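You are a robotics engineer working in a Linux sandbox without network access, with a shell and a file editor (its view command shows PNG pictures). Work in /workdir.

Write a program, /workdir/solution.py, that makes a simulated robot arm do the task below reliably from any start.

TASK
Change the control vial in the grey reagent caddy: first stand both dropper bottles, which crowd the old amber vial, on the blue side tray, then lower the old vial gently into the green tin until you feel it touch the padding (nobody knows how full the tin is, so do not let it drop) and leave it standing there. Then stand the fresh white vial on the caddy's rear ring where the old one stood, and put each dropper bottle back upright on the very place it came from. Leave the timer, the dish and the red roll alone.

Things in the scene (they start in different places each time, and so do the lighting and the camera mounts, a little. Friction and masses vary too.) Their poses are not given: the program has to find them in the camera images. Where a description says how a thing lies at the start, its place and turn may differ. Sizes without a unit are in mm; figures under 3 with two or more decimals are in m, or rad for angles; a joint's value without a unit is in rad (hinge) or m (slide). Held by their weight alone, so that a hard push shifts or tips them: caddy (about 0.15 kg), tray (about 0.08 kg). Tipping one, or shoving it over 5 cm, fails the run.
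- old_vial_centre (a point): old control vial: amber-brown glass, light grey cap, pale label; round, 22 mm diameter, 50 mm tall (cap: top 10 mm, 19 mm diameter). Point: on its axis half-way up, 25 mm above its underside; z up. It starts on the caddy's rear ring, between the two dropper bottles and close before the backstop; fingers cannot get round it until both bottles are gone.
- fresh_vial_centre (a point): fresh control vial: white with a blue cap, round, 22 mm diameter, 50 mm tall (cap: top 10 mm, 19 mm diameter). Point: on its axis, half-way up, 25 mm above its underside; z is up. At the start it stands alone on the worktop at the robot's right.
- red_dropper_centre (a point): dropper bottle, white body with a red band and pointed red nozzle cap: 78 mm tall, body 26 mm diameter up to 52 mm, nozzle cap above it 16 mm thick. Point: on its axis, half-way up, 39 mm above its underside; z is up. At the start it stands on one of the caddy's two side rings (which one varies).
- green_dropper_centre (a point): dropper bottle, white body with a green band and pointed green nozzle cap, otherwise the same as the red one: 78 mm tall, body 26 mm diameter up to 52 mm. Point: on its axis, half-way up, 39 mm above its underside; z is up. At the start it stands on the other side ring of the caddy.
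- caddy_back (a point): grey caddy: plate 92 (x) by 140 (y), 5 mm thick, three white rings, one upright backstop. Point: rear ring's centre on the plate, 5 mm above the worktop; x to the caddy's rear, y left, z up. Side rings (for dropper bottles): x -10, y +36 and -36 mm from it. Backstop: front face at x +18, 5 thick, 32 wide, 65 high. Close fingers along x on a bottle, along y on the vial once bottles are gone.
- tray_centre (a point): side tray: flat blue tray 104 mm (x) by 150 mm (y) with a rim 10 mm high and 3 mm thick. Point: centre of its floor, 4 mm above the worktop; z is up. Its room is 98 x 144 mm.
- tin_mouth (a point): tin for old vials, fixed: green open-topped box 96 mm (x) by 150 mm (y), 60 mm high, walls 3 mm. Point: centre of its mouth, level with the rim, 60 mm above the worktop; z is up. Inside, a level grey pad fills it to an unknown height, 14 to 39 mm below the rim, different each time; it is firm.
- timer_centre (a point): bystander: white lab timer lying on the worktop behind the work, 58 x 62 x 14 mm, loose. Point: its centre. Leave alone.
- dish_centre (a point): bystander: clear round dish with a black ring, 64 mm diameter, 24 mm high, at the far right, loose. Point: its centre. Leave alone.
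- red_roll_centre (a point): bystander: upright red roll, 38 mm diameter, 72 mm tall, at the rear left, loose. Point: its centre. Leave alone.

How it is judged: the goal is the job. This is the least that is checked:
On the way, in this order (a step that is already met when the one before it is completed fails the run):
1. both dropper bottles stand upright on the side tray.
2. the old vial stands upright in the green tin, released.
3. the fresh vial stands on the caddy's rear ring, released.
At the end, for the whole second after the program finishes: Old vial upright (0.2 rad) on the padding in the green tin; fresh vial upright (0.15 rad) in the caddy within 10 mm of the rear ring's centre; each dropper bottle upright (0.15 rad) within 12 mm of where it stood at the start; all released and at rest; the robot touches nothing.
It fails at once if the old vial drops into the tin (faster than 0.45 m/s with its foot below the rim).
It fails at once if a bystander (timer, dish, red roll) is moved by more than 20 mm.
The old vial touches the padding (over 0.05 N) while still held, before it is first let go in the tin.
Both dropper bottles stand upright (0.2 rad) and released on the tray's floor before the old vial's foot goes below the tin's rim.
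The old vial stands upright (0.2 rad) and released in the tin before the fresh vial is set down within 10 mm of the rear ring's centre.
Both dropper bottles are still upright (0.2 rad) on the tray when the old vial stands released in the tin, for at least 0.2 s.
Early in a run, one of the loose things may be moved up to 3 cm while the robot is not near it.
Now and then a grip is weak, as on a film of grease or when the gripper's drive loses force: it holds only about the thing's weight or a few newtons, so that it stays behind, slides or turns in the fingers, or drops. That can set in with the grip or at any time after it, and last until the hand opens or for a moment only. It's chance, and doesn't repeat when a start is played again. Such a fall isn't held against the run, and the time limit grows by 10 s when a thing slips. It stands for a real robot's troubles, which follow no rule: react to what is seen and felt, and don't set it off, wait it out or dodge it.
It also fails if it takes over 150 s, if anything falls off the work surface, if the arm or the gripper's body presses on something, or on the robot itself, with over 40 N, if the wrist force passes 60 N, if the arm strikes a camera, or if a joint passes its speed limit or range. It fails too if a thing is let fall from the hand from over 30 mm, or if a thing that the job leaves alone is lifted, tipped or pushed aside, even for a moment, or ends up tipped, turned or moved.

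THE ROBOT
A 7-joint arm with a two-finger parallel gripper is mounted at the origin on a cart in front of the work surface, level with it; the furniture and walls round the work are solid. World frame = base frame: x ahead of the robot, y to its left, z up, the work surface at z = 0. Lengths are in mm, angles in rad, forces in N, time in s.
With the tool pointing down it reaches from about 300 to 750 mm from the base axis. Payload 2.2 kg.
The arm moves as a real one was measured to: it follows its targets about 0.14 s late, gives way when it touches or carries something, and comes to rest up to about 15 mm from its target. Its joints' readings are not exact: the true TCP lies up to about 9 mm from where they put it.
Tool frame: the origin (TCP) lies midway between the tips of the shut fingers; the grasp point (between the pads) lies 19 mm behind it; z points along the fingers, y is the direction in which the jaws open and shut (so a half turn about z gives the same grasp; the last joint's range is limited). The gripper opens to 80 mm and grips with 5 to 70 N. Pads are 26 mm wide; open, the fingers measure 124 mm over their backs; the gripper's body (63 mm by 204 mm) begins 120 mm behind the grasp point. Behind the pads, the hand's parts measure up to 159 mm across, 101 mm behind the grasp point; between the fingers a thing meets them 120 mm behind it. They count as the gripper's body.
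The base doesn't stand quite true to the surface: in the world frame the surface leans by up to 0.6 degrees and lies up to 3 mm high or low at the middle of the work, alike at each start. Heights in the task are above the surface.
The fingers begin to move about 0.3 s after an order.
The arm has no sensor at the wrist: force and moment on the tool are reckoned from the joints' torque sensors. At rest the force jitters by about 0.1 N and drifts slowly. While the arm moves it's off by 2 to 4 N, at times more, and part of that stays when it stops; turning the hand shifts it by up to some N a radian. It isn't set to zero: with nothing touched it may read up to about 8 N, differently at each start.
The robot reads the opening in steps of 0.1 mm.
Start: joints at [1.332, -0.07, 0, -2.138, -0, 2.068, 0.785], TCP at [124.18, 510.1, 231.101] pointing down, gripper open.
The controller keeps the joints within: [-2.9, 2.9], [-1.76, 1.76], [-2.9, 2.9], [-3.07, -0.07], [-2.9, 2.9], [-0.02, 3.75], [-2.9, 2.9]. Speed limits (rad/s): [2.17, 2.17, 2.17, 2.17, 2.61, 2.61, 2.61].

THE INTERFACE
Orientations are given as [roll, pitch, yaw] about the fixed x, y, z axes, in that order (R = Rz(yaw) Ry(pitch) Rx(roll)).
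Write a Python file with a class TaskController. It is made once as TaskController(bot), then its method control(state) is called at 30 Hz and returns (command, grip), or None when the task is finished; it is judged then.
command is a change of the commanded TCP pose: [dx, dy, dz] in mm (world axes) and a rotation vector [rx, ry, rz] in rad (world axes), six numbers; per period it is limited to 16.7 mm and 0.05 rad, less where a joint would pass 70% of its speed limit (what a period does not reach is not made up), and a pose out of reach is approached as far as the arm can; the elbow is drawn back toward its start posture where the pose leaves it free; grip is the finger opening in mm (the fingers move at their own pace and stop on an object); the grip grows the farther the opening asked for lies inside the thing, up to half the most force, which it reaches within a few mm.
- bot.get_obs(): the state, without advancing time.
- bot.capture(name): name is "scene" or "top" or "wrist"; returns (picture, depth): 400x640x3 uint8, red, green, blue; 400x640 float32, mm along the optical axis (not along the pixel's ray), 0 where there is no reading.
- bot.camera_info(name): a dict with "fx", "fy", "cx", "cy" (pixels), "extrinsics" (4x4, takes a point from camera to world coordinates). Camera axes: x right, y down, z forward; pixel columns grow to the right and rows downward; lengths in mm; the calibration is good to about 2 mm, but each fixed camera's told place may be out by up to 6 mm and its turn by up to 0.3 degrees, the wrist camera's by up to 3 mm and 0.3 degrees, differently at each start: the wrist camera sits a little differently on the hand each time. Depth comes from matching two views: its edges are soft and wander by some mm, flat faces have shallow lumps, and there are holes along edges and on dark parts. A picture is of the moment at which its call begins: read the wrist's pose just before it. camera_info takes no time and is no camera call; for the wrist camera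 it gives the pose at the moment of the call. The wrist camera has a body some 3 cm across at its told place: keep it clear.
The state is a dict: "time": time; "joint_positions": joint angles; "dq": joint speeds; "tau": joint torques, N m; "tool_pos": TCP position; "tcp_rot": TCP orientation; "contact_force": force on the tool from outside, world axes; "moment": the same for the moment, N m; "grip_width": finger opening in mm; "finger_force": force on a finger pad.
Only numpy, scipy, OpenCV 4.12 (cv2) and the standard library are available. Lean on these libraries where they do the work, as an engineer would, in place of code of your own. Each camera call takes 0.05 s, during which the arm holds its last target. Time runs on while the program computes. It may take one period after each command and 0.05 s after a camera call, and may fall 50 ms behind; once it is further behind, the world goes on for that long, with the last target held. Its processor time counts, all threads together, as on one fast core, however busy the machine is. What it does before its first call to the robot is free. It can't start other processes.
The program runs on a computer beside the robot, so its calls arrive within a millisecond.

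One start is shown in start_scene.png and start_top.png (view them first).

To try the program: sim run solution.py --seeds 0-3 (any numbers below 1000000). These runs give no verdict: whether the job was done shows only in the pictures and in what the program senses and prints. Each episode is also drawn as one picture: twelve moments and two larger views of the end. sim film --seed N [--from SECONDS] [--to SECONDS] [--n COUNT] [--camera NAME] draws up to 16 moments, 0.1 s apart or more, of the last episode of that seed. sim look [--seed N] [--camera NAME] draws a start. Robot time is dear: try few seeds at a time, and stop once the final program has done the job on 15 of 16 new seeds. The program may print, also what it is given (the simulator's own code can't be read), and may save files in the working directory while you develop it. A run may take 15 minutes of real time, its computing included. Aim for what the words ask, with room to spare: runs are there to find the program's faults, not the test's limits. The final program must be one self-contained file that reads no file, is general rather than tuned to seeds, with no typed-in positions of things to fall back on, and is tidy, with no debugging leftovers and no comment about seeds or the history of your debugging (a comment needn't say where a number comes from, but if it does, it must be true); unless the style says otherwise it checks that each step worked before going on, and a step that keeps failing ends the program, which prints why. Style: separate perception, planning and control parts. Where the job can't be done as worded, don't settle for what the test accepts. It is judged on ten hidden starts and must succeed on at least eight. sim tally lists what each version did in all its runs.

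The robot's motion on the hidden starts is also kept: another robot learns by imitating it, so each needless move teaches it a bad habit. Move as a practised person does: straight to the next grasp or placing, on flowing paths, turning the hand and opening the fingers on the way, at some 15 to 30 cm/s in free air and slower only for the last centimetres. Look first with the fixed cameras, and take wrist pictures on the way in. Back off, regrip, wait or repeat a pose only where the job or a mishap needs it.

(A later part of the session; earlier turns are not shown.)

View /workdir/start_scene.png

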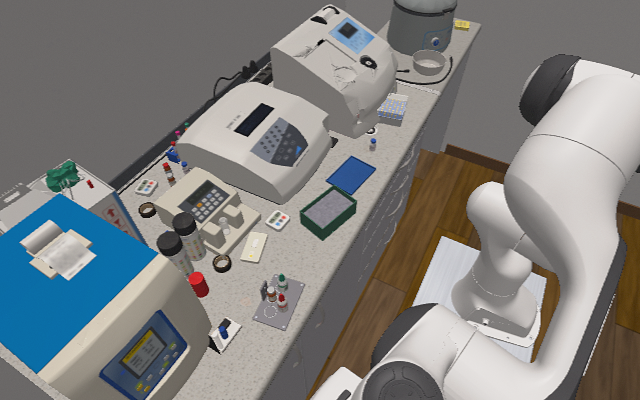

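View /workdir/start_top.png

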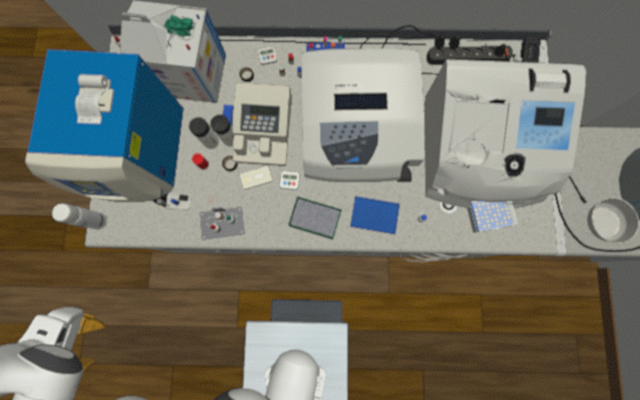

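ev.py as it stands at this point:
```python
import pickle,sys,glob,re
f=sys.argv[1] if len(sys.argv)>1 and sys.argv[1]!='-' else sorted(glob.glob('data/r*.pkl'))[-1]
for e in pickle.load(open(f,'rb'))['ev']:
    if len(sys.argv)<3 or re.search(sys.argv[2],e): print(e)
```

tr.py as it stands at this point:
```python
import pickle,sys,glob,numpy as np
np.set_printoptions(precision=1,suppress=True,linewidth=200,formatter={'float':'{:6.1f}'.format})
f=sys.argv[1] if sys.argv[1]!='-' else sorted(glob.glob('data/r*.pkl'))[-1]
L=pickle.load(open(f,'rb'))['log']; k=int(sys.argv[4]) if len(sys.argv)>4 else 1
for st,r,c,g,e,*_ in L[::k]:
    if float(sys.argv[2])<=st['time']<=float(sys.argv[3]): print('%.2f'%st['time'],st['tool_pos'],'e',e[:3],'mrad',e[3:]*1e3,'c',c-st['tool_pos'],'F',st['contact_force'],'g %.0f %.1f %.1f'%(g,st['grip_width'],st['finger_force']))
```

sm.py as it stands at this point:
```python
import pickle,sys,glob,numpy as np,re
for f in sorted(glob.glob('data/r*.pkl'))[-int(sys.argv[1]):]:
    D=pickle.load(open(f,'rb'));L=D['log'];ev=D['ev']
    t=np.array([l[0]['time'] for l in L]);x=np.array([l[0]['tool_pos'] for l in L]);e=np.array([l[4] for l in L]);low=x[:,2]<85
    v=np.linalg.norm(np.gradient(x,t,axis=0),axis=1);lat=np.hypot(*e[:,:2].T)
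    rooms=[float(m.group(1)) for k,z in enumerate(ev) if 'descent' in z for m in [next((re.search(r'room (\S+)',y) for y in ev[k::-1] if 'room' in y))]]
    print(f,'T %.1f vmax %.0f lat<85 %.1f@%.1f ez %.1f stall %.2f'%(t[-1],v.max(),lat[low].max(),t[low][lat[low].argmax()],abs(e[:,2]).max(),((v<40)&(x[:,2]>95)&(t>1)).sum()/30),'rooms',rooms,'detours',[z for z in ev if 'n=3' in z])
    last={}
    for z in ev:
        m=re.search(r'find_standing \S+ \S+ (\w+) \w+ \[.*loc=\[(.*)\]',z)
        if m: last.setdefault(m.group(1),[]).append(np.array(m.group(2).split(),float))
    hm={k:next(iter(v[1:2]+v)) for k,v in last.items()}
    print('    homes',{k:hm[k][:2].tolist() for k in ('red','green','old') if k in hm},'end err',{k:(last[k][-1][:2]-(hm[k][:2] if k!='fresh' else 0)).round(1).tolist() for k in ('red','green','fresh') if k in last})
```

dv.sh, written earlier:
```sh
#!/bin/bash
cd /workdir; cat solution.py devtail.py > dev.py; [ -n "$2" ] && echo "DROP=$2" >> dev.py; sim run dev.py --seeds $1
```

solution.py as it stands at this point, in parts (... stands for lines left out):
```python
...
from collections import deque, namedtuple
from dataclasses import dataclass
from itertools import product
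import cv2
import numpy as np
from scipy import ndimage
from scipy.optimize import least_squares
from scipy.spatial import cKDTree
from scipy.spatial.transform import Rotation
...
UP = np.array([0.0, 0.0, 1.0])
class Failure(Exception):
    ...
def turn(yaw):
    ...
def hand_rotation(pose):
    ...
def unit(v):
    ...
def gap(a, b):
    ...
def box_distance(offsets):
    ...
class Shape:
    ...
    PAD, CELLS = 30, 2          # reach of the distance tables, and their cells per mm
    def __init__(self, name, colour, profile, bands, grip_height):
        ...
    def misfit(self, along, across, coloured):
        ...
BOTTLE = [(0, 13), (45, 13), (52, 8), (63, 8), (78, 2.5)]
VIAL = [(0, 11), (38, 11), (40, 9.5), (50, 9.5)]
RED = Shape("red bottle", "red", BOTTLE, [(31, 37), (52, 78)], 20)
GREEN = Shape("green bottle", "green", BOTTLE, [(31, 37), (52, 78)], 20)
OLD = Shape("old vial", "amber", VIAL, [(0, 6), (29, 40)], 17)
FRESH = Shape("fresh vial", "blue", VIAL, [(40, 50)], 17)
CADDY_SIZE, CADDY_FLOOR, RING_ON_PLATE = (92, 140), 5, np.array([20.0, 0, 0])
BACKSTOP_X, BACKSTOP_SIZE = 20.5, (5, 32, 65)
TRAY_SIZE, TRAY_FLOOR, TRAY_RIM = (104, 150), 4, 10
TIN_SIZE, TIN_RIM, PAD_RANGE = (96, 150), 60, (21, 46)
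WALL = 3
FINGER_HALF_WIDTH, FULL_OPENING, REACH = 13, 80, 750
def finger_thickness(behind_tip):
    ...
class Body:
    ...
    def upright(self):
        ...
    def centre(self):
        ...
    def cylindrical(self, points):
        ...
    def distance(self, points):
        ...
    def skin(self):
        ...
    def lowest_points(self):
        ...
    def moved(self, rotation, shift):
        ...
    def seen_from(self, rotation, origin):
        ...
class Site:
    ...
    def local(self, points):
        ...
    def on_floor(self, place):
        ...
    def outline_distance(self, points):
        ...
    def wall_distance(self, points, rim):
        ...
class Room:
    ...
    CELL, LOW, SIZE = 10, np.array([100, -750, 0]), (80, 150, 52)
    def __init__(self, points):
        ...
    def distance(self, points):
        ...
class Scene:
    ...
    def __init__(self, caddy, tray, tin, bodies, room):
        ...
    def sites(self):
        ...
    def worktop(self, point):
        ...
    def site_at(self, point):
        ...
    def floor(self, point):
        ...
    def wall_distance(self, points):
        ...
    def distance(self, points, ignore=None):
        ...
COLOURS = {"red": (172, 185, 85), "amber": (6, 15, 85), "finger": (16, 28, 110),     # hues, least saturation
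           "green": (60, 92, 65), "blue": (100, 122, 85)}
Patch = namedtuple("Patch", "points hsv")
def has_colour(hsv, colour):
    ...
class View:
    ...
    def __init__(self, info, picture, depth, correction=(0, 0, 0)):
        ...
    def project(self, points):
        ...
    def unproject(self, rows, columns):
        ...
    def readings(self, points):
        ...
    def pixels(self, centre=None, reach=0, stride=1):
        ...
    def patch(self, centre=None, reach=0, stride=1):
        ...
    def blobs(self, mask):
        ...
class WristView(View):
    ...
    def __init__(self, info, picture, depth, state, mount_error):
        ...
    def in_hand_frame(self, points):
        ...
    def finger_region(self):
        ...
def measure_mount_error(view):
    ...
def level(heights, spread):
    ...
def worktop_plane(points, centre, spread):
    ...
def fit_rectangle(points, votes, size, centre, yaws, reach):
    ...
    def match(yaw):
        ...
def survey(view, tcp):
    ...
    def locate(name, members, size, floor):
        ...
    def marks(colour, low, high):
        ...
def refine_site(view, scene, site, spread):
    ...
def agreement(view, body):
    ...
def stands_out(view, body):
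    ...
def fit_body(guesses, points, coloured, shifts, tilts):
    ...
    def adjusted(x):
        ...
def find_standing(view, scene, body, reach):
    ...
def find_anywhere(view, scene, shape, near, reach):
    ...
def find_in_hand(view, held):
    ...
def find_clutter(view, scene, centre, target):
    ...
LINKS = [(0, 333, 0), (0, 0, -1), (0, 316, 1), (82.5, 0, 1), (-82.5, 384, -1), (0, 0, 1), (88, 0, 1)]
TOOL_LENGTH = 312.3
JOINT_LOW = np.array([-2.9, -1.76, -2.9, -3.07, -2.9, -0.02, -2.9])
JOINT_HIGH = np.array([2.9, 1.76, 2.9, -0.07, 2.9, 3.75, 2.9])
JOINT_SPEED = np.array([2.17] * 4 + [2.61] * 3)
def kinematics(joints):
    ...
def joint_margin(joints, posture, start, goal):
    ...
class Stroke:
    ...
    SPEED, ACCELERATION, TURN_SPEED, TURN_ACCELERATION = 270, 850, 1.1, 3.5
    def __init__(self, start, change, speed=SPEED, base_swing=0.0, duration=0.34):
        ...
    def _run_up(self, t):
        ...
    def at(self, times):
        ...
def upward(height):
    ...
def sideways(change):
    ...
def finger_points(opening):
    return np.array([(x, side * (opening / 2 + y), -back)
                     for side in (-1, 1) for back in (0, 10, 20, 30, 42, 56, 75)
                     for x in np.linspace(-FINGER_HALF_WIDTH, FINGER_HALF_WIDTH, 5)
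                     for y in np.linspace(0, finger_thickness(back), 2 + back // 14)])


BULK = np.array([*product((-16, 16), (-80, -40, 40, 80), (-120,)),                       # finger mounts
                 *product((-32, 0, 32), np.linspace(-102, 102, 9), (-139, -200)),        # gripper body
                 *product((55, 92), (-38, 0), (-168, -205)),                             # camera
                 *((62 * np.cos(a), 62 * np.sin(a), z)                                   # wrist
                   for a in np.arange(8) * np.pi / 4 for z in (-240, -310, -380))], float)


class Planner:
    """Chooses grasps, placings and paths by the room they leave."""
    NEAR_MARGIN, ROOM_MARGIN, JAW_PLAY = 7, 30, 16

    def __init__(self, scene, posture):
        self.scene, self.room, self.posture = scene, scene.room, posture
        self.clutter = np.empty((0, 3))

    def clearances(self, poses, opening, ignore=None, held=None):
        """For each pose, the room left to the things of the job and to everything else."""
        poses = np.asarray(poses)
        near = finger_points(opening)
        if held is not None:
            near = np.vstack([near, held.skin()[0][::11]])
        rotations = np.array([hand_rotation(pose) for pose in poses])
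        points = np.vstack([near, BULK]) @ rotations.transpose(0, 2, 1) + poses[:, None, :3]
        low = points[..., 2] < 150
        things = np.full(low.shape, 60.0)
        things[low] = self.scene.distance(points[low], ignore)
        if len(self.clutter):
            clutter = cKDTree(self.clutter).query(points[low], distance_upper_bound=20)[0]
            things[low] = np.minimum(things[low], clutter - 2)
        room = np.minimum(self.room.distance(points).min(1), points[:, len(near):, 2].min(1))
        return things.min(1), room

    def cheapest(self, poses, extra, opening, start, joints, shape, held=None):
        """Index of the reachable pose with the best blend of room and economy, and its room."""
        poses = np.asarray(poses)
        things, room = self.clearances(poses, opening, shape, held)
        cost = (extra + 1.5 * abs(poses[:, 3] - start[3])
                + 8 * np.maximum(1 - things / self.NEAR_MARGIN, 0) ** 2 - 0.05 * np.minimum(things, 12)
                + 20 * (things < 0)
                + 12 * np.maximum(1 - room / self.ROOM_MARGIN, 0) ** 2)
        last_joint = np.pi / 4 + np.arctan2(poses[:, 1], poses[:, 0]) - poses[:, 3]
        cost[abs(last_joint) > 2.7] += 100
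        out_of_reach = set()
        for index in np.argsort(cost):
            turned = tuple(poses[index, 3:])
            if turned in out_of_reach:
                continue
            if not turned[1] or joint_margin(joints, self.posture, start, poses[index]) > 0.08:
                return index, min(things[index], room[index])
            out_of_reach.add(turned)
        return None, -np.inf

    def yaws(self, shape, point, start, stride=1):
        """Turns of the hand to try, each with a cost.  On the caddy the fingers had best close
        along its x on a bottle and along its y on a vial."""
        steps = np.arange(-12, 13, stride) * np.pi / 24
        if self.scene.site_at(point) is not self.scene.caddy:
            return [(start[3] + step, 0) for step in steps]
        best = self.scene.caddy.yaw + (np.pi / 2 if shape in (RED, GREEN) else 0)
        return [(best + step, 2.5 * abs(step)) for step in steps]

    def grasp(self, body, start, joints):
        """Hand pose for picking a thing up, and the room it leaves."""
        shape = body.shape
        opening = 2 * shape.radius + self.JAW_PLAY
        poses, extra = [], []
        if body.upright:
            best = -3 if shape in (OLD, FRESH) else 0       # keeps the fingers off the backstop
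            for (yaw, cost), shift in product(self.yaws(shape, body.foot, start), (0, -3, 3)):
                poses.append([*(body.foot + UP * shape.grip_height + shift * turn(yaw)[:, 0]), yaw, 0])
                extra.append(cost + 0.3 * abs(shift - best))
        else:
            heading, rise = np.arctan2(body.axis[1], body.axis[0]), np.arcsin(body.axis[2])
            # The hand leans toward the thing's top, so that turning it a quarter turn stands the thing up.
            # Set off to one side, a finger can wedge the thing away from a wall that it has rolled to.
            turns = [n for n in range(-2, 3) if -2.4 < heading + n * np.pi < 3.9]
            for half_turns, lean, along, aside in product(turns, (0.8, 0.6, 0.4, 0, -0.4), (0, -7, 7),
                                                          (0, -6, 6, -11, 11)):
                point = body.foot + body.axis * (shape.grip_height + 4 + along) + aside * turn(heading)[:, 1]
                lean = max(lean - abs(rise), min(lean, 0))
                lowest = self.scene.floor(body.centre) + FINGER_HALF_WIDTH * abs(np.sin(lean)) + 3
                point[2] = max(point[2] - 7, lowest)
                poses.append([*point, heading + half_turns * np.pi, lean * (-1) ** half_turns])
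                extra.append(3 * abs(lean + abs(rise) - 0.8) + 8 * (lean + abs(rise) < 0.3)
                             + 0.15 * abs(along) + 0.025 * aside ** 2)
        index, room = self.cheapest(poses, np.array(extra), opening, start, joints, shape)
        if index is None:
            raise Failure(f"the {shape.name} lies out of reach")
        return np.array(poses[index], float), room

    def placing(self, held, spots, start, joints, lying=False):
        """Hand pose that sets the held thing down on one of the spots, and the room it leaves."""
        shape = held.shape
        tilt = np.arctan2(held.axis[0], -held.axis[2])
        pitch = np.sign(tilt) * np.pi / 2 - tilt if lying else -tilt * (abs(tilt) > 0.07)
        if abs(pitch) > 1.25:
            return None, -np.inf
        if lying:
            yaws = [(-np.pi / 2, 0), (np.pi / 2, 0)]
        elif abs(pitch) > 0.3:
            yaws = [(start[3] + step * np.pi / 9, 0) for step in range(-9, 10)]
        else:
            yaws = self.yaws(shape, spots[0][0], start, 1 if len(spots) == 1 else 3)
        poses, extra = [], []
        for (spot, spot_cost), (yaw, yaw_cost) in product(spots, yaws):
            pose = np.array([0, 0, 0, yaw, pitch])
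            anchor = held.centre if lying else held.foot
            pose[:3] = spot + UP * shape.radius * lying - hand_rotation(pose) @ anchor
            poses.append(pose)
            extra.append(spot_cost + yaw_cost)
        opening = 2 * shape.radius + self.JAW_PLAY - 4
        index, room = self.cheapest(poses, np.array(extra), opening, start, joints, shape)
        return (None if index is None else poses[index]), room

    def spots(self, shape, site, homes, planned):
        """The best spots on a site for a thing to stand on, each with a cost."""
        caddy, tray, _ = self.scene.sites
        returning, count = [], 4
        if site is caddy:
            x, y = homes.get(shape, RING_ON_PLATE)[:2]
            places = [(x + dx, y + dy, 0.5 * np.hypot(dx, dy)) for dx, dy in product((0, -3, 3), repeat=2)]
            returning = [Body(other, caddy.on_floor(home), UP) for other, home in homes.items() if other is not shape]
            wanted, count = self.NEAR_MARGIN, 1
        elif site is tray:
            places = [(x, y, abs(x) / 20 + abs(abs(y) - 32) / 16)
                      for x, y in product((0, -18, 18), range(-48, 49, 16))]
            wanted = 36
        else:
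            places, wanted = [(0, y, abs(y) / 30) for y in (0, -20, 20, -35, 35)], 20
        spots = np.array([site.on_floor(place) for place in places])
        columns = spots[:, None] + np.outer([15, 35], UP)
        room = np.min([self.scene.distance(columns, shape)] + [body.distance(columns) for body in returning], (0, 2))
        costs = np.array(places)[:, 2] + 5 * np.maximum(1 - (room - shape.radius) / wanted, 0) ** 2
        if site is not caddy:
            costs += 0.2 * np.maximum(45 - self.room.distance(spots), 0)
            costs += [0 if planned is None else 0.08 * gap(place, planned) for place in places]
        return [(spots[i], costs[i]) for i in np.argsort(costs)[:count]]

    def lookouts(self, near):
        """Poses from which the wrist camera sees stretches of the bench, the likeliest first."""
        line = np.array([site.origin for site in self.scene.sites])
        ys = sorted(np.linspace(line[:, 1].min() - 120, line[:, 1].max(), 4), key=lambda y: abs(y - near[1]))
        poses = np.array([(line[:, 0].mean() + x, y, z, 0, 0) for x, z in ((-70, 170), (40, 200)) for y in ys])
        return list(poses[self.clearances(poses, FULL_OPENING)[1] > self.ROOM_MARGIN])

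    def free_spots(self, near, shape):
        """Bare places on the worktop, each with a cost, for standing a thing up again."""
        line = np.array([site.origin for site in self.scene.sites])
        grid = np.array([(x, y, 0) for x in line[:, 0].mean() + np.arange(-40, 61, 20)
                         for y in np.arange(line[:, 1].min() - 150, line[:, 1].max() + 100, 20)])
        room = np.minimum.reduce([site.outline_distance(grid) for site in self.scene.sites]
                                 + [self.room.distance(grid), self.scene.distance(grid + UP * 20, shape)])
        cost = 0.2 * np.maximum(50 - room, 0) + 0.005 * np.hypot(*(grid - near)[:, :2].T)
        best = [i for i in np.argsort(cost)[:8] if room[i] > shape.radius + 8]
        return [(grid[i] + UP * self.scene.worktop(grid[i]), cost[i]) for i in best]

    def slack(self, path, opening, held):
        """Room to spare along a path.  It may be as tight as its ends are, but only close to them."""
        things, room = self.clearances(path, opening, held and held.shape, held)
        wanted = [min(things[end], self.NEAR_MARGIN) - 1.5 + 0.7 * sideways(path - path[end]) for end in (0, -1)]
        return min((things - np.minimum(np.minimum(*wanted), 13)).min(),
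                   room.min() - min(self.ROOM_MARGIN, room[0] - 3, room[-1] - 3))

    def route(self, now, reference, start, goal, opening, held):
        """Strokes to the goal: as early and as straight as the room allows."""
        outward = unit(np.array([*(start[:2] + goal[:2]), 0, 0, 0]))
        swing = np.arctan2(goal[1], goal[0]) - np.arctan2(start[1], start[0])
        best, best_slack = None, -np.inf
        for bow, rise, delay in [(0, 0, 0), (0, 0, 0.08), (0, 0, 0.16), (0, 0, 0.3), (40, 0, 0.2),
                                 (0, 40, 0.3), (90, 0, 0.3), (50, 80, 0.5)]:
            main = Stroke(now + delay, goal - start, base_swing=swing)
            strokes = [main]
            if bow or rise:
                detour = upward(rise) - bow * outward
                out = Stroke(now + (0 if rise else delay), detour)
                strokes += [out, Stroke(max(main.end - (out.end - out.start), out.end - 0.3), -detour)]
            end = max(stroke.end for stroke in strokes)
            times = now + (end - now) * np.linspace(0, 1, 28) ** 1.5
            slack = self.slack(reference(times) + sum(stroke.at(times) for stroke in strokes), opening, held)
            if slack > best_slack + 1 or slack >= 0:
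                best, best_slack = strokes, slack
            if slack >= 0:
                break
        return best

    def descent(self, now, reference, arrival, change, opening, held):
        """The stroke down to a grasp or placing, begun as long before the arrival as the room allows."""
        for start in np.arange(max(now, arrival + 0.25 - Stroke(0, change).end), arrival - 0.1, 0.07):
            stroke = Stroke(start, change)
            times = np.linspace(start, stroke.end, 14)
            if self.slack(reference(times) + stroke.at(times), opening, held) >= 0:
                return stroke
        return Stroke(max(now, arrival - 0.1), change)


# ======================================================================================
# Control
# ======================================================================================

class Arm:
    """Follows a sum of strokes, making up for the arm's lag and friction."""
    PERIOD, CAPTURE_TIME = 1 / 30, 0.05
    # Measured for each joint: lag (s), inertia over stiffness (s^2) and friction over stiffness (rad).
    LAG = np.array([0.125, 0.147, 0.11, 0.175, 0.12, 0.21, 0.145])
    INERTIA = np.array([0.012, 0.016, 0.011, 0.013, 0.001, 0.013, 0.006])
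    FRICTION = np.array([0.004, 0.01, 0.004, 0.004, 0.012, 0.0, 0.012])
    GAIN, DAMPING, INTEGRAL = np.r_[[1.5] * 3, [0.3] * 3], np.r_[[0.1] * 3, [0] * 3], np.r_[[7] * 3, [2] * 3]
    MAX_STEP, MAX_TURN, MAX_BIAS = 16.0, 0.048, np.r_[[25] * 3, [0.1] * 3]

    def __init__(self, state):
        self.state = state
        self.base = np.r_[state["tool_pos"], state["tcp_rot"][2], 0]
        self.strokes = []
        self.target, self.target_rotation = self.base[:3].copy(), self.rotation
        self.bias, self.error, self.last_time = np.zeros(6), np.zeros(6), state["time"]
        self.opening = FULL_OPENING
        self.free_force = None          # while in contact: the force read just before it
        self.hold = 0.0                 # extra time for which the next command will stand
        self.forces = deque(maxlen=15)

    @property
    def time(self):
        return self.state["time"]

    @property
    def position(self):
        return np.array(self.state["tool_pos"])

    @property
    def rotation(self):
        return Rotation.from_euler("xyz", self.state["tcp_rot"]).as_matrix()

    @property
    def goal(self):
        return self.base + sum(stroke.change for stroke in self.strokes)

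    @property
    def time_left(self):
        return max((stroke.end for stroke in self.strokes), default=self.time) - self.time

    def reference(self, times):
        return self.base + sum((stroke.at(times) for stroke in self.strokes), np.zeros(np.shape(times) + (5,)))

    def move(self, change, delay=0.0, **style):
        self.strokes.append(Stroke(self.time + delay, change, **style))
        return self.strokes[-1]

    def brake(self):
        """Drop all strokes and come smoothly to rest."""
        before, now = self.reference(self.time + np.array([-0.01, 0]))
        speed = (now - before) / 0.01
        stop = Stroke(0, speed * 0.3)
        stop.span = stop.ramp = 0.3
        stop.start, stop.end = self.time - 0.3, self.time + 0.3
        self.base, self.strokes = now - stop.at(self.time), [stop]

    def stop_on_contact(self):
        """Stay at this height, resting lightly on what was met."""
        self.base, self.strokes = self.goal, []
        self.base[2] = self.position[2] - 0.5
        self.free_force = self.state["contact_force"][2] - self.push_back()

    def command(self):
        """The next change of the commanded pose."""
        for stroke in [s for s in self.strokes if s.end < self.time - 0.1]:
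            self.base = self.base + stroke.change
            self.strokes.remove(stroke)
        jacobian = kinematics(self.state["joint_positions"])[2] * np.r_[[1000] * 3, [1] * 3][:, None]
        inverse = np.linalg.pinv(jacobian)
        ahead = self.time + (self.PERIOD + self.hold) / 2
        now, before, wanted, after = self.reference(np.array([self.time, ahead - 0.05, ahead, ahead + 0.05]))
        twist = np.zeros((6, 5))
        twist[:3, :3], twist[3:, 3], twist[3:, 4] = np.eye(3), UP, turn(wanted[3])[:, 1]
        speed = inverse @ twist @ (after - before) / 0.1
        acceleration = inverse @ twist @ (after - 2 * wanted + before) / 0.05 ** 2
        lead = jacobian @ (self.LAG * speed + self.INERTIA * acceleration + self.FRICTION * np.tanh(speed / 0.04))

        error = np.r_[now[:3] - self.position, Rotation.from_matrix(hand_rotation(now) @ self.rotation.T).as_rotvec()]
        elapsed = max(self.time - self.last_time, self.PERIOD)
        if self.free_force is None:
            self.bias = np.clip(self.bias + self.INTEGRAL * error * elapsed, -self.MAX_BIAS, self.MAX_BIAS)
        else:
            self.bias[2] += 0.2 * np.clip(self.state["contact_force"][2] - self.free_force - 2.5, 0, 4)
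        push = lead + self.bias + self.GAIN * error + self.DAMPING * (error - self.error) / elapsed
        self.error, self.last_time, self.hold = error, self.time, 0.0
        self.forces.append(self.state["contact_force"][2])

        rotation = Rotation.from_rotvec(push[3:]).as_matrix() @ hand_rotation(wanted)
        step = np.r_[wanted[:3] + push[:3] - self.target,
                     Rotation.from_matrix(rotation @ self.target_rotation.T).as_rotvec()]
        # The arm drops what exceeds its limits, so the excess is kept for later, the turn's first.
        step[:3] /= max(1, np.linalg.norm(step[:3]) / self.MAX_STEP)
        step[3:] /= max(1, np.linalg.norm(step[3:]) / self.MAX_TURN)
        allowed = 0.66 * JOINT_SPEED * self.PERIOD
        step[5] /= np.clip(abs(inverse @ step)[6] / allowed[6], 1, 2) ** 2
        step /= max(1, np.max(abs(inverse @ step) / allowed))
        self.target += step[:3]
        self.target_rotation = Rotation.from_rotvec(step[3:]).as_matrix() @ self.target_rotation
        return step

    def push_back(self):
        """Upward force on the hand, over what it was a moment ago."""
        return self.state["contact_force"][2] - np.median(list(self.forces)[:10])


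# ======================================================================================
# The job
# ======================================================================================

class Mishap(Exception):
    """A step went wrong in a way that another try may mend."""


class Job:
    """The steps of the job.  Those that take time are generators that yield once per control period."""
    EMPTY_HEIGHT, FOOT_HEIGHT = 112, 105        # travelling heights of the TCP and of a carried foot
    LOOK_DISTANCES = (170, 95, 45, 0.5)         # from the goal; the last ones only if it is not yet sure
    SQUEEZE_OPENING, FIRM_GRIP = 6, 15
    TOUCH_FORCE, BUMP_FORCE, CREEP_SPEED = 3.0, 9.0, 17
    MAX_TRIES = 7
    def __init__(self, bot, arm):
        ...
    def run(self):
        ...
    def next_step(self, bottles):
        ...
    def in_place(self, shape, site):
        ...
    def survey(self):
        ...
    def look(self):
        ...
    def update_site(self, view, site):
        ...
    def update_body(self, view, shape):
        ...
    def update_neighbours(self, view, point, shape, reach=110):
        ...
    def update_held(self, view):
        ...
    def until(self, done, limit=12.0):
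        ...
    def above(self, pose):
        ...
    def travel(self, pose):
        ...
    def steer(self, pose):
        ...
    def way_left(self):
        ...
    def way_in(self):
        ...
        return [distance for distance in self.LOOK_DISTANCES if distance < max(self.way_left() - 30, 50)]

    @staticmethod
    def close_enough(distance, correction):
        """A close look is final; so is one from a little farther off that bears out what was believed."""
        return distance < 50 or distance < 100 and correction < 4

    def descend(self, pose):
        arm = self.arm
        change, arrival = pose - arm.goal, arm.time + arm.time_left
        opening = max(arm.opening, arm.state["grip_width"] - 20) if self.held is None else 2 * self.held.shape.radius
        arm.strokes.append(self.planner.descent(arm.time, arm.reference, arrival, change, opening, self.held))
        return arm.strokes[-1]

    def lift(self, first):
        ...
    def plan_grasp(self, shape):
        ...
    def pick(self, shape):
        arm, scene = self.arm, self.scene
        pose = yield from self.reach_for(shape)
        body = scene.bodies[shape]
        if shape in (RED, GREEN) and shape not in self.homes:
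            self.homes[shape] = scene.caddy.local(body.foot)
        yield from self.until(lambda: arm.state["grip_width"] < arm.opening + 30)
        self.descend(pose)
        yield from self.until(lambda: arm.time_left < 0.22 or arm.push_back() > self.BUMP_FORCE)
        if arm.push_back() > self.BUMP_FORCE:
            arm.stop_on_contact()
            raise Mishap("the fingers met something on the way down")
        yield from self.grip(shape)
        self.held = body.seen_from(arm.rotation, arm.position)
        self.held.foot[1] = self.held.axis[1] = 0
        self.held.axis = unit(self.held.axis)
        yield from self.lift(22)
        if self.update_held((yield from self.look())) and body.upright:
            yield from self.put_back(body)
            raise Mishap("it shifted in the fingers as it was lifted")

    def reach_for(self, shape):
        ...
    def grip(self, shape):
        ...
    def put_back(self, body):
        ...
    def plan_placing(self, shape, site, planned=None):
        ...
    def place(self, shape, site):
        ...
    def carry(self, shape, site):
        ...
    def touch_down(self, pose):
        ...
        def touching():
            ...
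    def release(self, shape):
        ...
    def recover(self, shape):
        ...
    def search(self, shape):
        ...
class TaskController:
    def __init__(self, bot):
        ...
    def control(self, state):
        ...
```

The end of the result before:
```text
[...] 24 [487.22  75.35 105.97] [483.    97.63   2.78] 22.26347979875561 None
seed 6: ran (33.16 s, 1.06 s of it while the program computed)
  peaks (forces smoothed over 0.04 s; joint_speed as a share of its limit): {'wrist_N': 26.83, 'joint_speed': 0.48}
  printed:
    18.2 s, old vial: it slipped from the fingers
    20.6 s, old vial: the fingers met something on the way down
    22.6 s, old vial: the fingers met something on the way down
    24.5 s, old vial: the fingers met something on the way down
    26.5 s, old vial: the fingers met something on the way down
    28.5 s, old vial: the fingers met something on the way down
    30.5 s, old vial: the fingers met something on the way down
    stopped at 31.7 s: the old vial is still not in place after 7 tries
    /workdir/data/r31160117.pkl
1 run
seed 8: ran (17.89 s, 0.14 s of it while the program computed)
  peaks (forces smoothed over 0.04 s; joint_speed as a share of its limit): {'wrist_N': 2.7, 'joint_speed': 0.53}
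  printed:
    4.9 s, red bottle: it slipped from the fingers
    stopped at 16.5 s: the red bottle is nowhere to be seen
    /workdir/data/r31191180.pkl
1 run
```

```bash
cd /workdir; sim film --seed 6 --from 19.4 --to 22.6 --n 12 --camera wrist; sim film --seed 8 --from 3.8 --to 7 --n 16 --camera wrist;  python3 ev.py data/r31160117.pkl | awk '$1>18 && $1<23'; python3 tr.py data/r31160117.pkl 20.2 20.7;python3 ev.py data/r31191180.pkl | awk '$1>3 && $1<9'
```

View /workdir/pics/part_9_6.png

View /workdir/pics/part_10_8.png

```text
picture: /workdir/pics/part_9_6.png
picture: /workdir/pics/part_10_8.png
18.02 refine_site #21 13ms (96, 150) [482.8  96.    2.2] -0.102 22.3
18.02 placing 6ms [479.9  96.2  41.5] yaw -0.08 pitch 0.00 room 28.3
18.02 descent 3ms delay 0.00 before arrival 0.48
19.16 refine_site #22 15ms (96, 150) [483.9  97.    2.6] -0.102 22.3
19.16 find_anywhere #22 194ms old vial [471.1   4.2  14.1] ax -0.99 -0.13 -0.05
19.46 find_anywhere #23 123ms old vial [471.1   3.6  14.1] ax -0.99 -0.12 -0.05
19.46 grasp 35ms [455.9  12.8   6.3] yaw 0.12 pitch 0.00 room 1.0
19.46 route 3ms n=1 delay 0.00 T 0.83 
19.96 find_anywhere #24 51ms old vial [470.2   3.4  13.3] ax -0.99 -0.11 -0.03
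19.96 find_clutter #24 0ms 0
19.96 grasp 51ms [455.1  12.9   5.9] yaw 0.11 pitch 0.00 room 1.3
19.96 descent 3ms delay 0.00 before arrival 0.34
20.61 stop_on_contact 0ms pos [455.1  11.6  19.1] push 41.2
21.51 refine_site #25 31ms (92, 140) [ 501.7 -100.4    2.3] -0.074 5.0
21.51 refine_site #25 19ms (96, 150) [482.9  96.6   2.2] -0.102 22.3
21.51 find_anywhere #25 88ms old vial [469.9   2.7  13.5] ax -0.99 -0.10 -0.04
21.82 find_anywhere #26 99ms old vial [470.    2.8  13.3] ax -0.99 -0.10 -0.03
21.82 grasp 51ms [455.   12.4   5.9] yaw 0.10 pitch 0.00 room 1.4
21.82 route 4ms n=1 delay 0.00 T 0.34 
21.96 find_anywhere #27 51ms old vial [469.9   3.   13.3] ax -0.99 -0.10 -0.03
21.96 find_clutter #27 3ms 0
21.96 grasp 35ms [454.9  12.6   5.9] yaw 0.10 pitch 0.00 room 1.6
21.96 descent 4ms delay 0.00 before arrival 0.34
22.61 stop_on_contact 0ms pos [455.9  11.8  19.5] push 47.7
20.21 [ 452.9   12.6  103.2] e [   2.4    0.8   -1.9] mrad [   0.8   10.9  -15.2] c [   3.4    1.3  -44.6] F [   2.2   -3.5    2.7] g 38 34.0 0.0
20.24 [ 451.8    9.4   96.5] e [   3.3    3.6   -0.4] mrad [   1.0   12.7  -11.8] c [   8.4    9.6  -42.9] F [   2.0   -3.9    2.1] g 38 34.3 0.0
20.27 [ 451.1    7.5   89.4] e [   4.0    5.4    0.6] mrad [   1.7   13.8   -8.4] c [  11.2   12.0  -42.6] F [   0.4   -7.4    0.1] g 38 36.0 0.0
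20.31 [ 451.1    7.1   82.2] e [   4.0    5.8    0.9] mrad [   2.7   14.9   -8.0] c [  11.1   10.2  -43.8] F [   1.6   -4.4    0.8] g 38 37.0 0.0
20.34 [ 452.0    7.7   75.2] e [   3.1    5.2    0.5] mrad [   3.8   16.5  -10.1] c [   8.1    6.8  -46.0] F [   1.4   -3.8   -1.2] g 38 37.5 0.0
20.38 [ 453.5    8.8   68.3] e [   1.6    4.1   -0.4] mrad [   5.1   18.9  -13.2] c [   3.4    3.7  -47.1] F [   2.2   -3.5    1.9] g 38 37.8 0.0
20.41 [ 455.2   10.0   61.1] e [  -0.1    2.9   -1.3] mrad [   5.8   21.8  -15.8] c [  -1.0    1.3  -46.2] F [   1.8   -1.9    2.8] g 38 37.9 0.0
20.44 [ 456.6   11.0   53.6] e [  -1.5    1.9   -1.8] mrad [   5.9   24.5  -16.7] c [  -3.6   -0.3  -42.4] F [   3.5   -2.2    1.0] g 38 38.0 0.2
20.48 [ 457.2   11.6   45.7] e [  -2.1    1.2   -1.7] mrad [   5.6   26.0  -16.1] c [  -3.2   -0.6  -35.5] F [   2.9   -2.6    2.3] g 38 38.0 0.0
20.51 [ 456.9   11.8   37.6] e [  -1.8    1.0   -1.0] mrad [   5.4   25.6  -14.6] c [   0.0    0.6  -26.6] F [   2.5   -3.4   -0.0] g 38 38.0 0.0
20.54 [ 455.9   11.6   29.8] e [  -0.8    1.2   -0.0] mrad [   5.6   23.1  -12.8] c [   4.7    2.4  -17.4] F [   3.6   -4.0    0.6] g 38 38.0 0.1
20.57 [ 454.6   11.4   22.9] e [   0.5    1.4    0.9] mrad [   5.8   19.1  -11.0] c [   8.3    3.3   -9.5] F [   4.4   -2.4    1.5] g 38 38.0 0.8
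20.61 [ 455.1   11.6   19.1] e [   0.0    1.3   -0.5] mrad [   5.5   18.7   -9.5] c [  -4.6    1.0   -3.2] F [ -13.2   -5.6   43.4] g 34 38.0 24.7
20.64 [ 455.1   11.6   19.2] e [   0.0    1.2   -0.5] mrad [   5.4   15.5   -9.0] c [  -2.0    1.7    6.6] F [  -2.5   -4.3   10.7] g 34 38.0 5.9
20.68 [ 454.9   11.7   19.7] e [   0.2    1.2   -0.7] mrad [   5.4   12.1   -9.0] c [   0.1    2.1   12.0] F [   1.3   -3.1    8.2] g 34 38.0 5.2
4.12 find_in_hand #5 19ms red bottle [ 0.1  0.  18.9] ax -0.00 0.00 -1.00 | red bottle [-0.6  0.  19. ] ax 0.00 0.00 -1.00
4.12 placing 3ms [524.2 280.2  23. ] yaw 1.74 pitch -0.00 room 25.2
4.12 route 7ms n=1 delay 0.00 T 1.20 
4.78 find_in_hand #6 4ms None | red bottle [-0.3  0.  19. ] ax 0.00 0.00 -1.00
4.86 refine_site #6 24ms (104, 150) [553.5 318.5   3.1] -0.151 4.0
4.86 placing 3ms [548.7 287.2  26.2] yaw 1.74 pitch -0.00 room 21.2
5.86 refine_site #7 15ms ((92, 140), None)
5.86 refine_site #7 19ms (104, 150) [553.3 317.1   3.9] -0.151 4.0
5.86 find_anywhere #7 35ms None
5.86 route 15ms n=3 delay 0.20 T 2.19 [-34. -21.   0.   0.   0.]
8.31 refine_site #8 15ms (104, 150) [553.8 316.3   4.6] -0.154 4.0
8.31 find_anywhere #8 23ms None
8.31 route 0ms n=1 delay 0.00 T 1.19
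```

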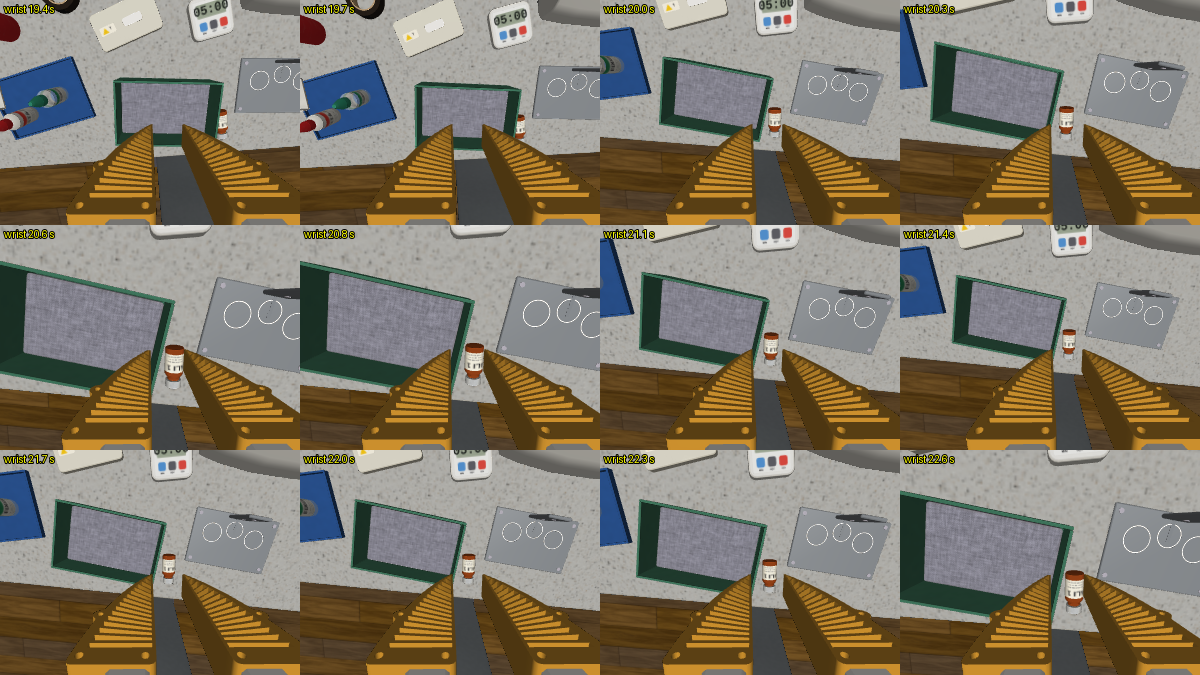

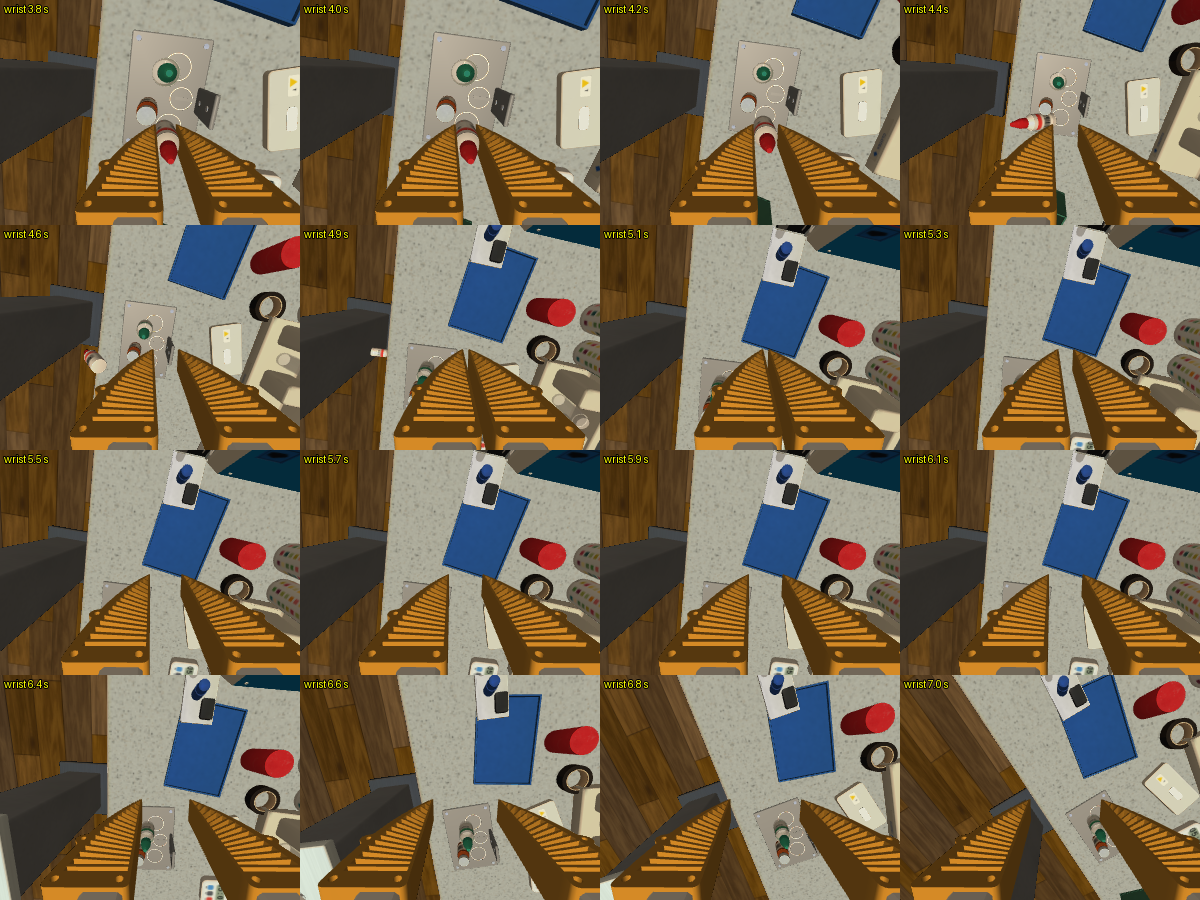

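```bash
cd /workdir; python3 - <<'E'
exec(open('ed.py').read())
rep('''        index, room = self.cheapest(poses, np.array(extra), opening, start, joints, shape)
        if index is None:
''','''        poses = np.array(poses, float)
        inside = self.scene.tin.outline_distance(body.centre) < 0
        jaws = np.column_stack([np.sin(poses[:, 3]), -np.cos(poses[:, 3]), np.zeros(len(poses))]) * opening / 2
        across_wall = np.any([(self.scene.tin.outline_distance(poses[:, :3] + side * jaws) < 0) != inside
                              for side in (-1, 1)], axis=0)
        poses, extra = poses[~across_wall], np.array(extra)[~across_wall]
        index, room = self.cheapest(poses, extra, opening, start, joints, shape) if len(poses) else (None, 0)
        if index is None:
''')
rep("return np.array(poses[index], float), room","return poses[index], room")
rep("arrival, change, opening, held):","arrival, change, speed, opening, held):")
rep("Stroke(0, change).end","Stroke(0, change, speed).end");rep("stroke = Stroke(start, change)","stroke = Stroke(start, change, speed)");rep("arrival - 0.1), change)","arrival - 0.1), change, speed)")
rep("def descend(self, pose):","def descend(self, pose, speed=Stroke.SPEED):")
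rep("        arm.strokes.append(self.planner.descent(arm.time, arm.reference, arrival, change, opening, self.held))","        arm.strokes.append(self.planner.descent(arm.time, arm.reference, arrival, change, speed, opening, self.held))")
rep("        self.descend(pose)\n","        self.descend(pose, Stroke.SPEED if body.upright else self.CAUTIOUS_SPEED)\n")
rep("TOUCH_FORCE, BUMP_FORCE, CREEP_SPEED = 3.0, 9.0, 17","TOUCH_FORCE, BUMP_FORCE = 3.0, 9.0\n    CAUTIOUS_SPEED, CREEP_SPEED = 80, 17")
save()
E
cat >> sm.py <<'E'
    w=[(l[0]['time'],l[0]['finger_force']) for k,l in enumerate(L) if k>8 and all(m[3]<18 for m in L[k-8:k+1]) and max(m[0]['finger_force'] for m in L[max(0,k-200):k] if m[0]['time']>l[0]['time']-.2 or m is L[k-1])>0.5 and l[0]['finger_force']<31 and L[k-1][0]['finger_force']>.5 and L[k-2][0]['finger_force']>.5]
    if w: print('    WEAK %.2f-%.2f min %.1f n=%d'%(w[0][0],w[-1][0],min(x[1] for x in w),len(w)))
E
rm data/r30096750.pkl data/r30110405.pkl; ./dv.sh 8-15 | grep -v drawn; python3 sm.py 8
```

```text
seed 8: ran (34.13 s, 0.11 s of it while the program computed)
  peaks (forces smoothed over 0.04 s; joint_speed as a share of its limit): {'wrist_N': 9.79, 'joint_speed': 0.54}
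  printed:
    stopped at 32.8 s: the green bottle is still not in place after 7 tries
    /workdir/data/r31293176.pkl
seed 9: ran (40.27 s, 0.3 s of it while the program computed)
  peaks (forces smoothed over 0.04 s; joint_speed as a share of its limit): {'wrist_N': 7.66, 'joint_speed': 0.55}
  printed:
    done after 38.8 s: everything stands in its place
    /workdir/data/r31310779.pkl
seed 10: ran (39.11 s, 0.28 s of it while the program computed)
  peaks (forces smoothed over 0.04 s; joint_speed as a share of its limit): {'wrist_N': 7.24, 'joint_speed': 0.53}
  printed:
    done after 37.7 s: everything stands in its place
    /workdir/data/r31291988.pkl
seed 11: ran (36.48 s, 0.27 s of it while the program computed)
  peaks (forces smoothed over 0.04 s; joint_speed as a share of its limit): {'wrist_N': 7.8, 'joint_speed': 0.49}
  printed:
    17.8 s, fresh vial: no room for the fingers round it
    done after 35.1 s: everything stands in its place
    /workdir/data/r31303901.pkl
seed 12: ran (41.63 s, 0.27 s of it while the program computed)
  peaks (forces smoothed over 0.04 s; joint_speed as a share of its limit): {'wrist_N': 7.31, 'joint_speed': 0.48}
  printed:
    done after 40.2 s: everything stands in its place
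    /workdir/data/r31355376.pkl
seed 13: ran (39.01 s, 0.16 s of it while the program computed)
  peaks (forces smoothed over 0.04 s; joint_speed as a share of its limit): {'wrist_N': 15.93, 'joint_speed': 0.56}
  printed:
    20.0 s, fresh vial: the fingers met something on the way down
    done after 37.7 s: everything stands in its place
    /workdir/data/r31364001.pkl
seed 14: ran (40.95 s, 0.22 s of it while the program computed)
  peaks (forces smoothed over 0.04 s; joint_speed as a share of its limit): {'wrist_N': 9.88, 'joint_speed': 0.47}
  printed:
    done after 39.6 s: everything stands in its place
    /workdir/data/r31369637.pkl
seed 15: ran (38.2 s, 0.18 s of it while the program computed)
  peaks (forces smoothed over 0.04 s; joint_speed as a share of its limit): {'wrist_N': 6.89, 'joint_speed': 0.51}
  printed:
    done after 36.8 s: everything stands in its place
    /workdir/data/r31381892.pkl
8 run
data/r31291988.pkl T 37.6 vmax 362 lat<85 8.3@4.0 ez 5.5 stall 0.23 rooms [7.0, 28.8, 9.7, 27.8, 8.8, 22.4, 60.0, 6.6, 11.7, 11.7, 24.1, 7.8] detours []
    homes {'red': [-19.2, -36.0], 'green': [-8.2, 38.9], 'old': [-0.4, 0.8]} end err {'red': [-0.4, 0.2], 'green': [-0.8, -1.3], 'fresh': [-0.8, -0.7]}
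data/r31293176.pkl T 32.7 vmax 307 lat<85 4.1@6.6 ez 5.9 stall 0.63 rooms [5.7, 21.4, 11.3, 23.7, 23.0, 23.8, 22.2, 24.1, 22.8, 24.1, 22.3, 24.0, 22.4, 24.0, 22.3, 23.8] detours []
    homes {'red': [-16.0, -40.7], 'green': [-26.4, 28.5], 'old': [-39.2, -13.9]} end err {'red': [78.9, 187.1], 'green': [2.8, -153.9]}
data/r31303901.pkl T 35.0 vmax 341 lat<85 5.7@3.4 ez 7.0 stall 0.60 rooms [7.1, 22.9, 8.4, 26.4, 50.7, 28.2, 3.5, 8.1, 7.8, 11.1, 25.2, 7.0] detours []
    homes {'red': [-11.2, -36.1], 'green': [-13.1, 37.4], 'old': [-42.8, 4.0]} end err {'red': [-1.4, -0.7], 'green': [0.6, -0.5], 'fresh': [-1.7, -3.3]}
data/r31310779.pkl T 38.8 vmax 345 lat<85 6.2@3.9 ez 5.2 stall 0.50 rooms [11.3, 29.2, 7.4, 29.4, 9.0, 20.3, 60.0, 6.5, 12.0, 11.9, 26.7, 5.7] detours []
    homes {'red': [-25.3, -40.3], 'green': [-10.6, 36.3], 'old': [-0.4, 0.2]} end err {'red': [-0.6, 0.9], 'green': [-1.0, -0.5], 'fresh': [-1.5, -0.9]}
data/r31355376.pkl T 40.2 vmax 309 lat<85 4.5@22.9 ez 5.6 stall 0.50 rooms [7.0, 23.3, 7.9, 24.5, 8.2, 22.9, 60.0, 6.6, 11.1, 10.3, 23.0, 6.8] detours []
    homes {'red': [-9.7, 36.8], 'green': [-11.2, -36.0], 'old': [-0.3, 0.7]} end err {'red': [-0.5, -0.5], 'green': [-1.2, 1.2], 'fresh': [-0.1, -1.1]}
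data/r31364001.pkl T 37.6 vmax 309 lat<85 6.7@22.1 ez 9.1 stall 0.57 rooms [13.2, 26.7, 15.5, 29.1, 8.9, 27.2, 5.0, 7.3, 12.4, 10.6, 12.2, 26.5, 16.8] detours []
    homes {'red': [-29.7, 43.8], 'green': [-23.0, -37.1], 'old': [-0.4, -0.5]} end err {'red': [1.3, -1.4], 'green': [-0.3, 0.1], 'fresh': [0.9, -0.7]}
    WEAK 14.76-25.74 min 2.7 n=101
data/r31369637.pkl T 39.5 vmax 296 lat<85 4.5@27.4 ez 5.0 stall 0.40 rooms [9.5, 25.3, 8.3, 24.0, 9.3, 26.2, 10.9, 8.3, 13.3, 13.1, 26.2, 10.1] detours []
    homes {'red': [-126.5, -343.2], 'green': [-34.6, 31.5], 'old': [-0.7, 0.5]} end err {'red': [99.7, 310.3], 'green': [-1.1, -2.0], 'fresh': [0.9, -1.1]}
data/r31381892.pkl T 36.8 vmax 344 lat<85 6.2@3.9 ez 5.6 stall 0.20 rooms [9.6, 25.8, 7.5, 26.2, 37.1, 24.9, 60.0, 7.7, 8.1, 10.6, 26.5, 8.2] detours []
    homes {'red': [-10.4, 37.0], 'green': [-10.5, -35.1], 'old': [-29.7, 4.6]} end err {'red': [0.0, -1.2], 'green': [-0.9, 0.0], 'fresh': [-2.3, -0.0]}
```

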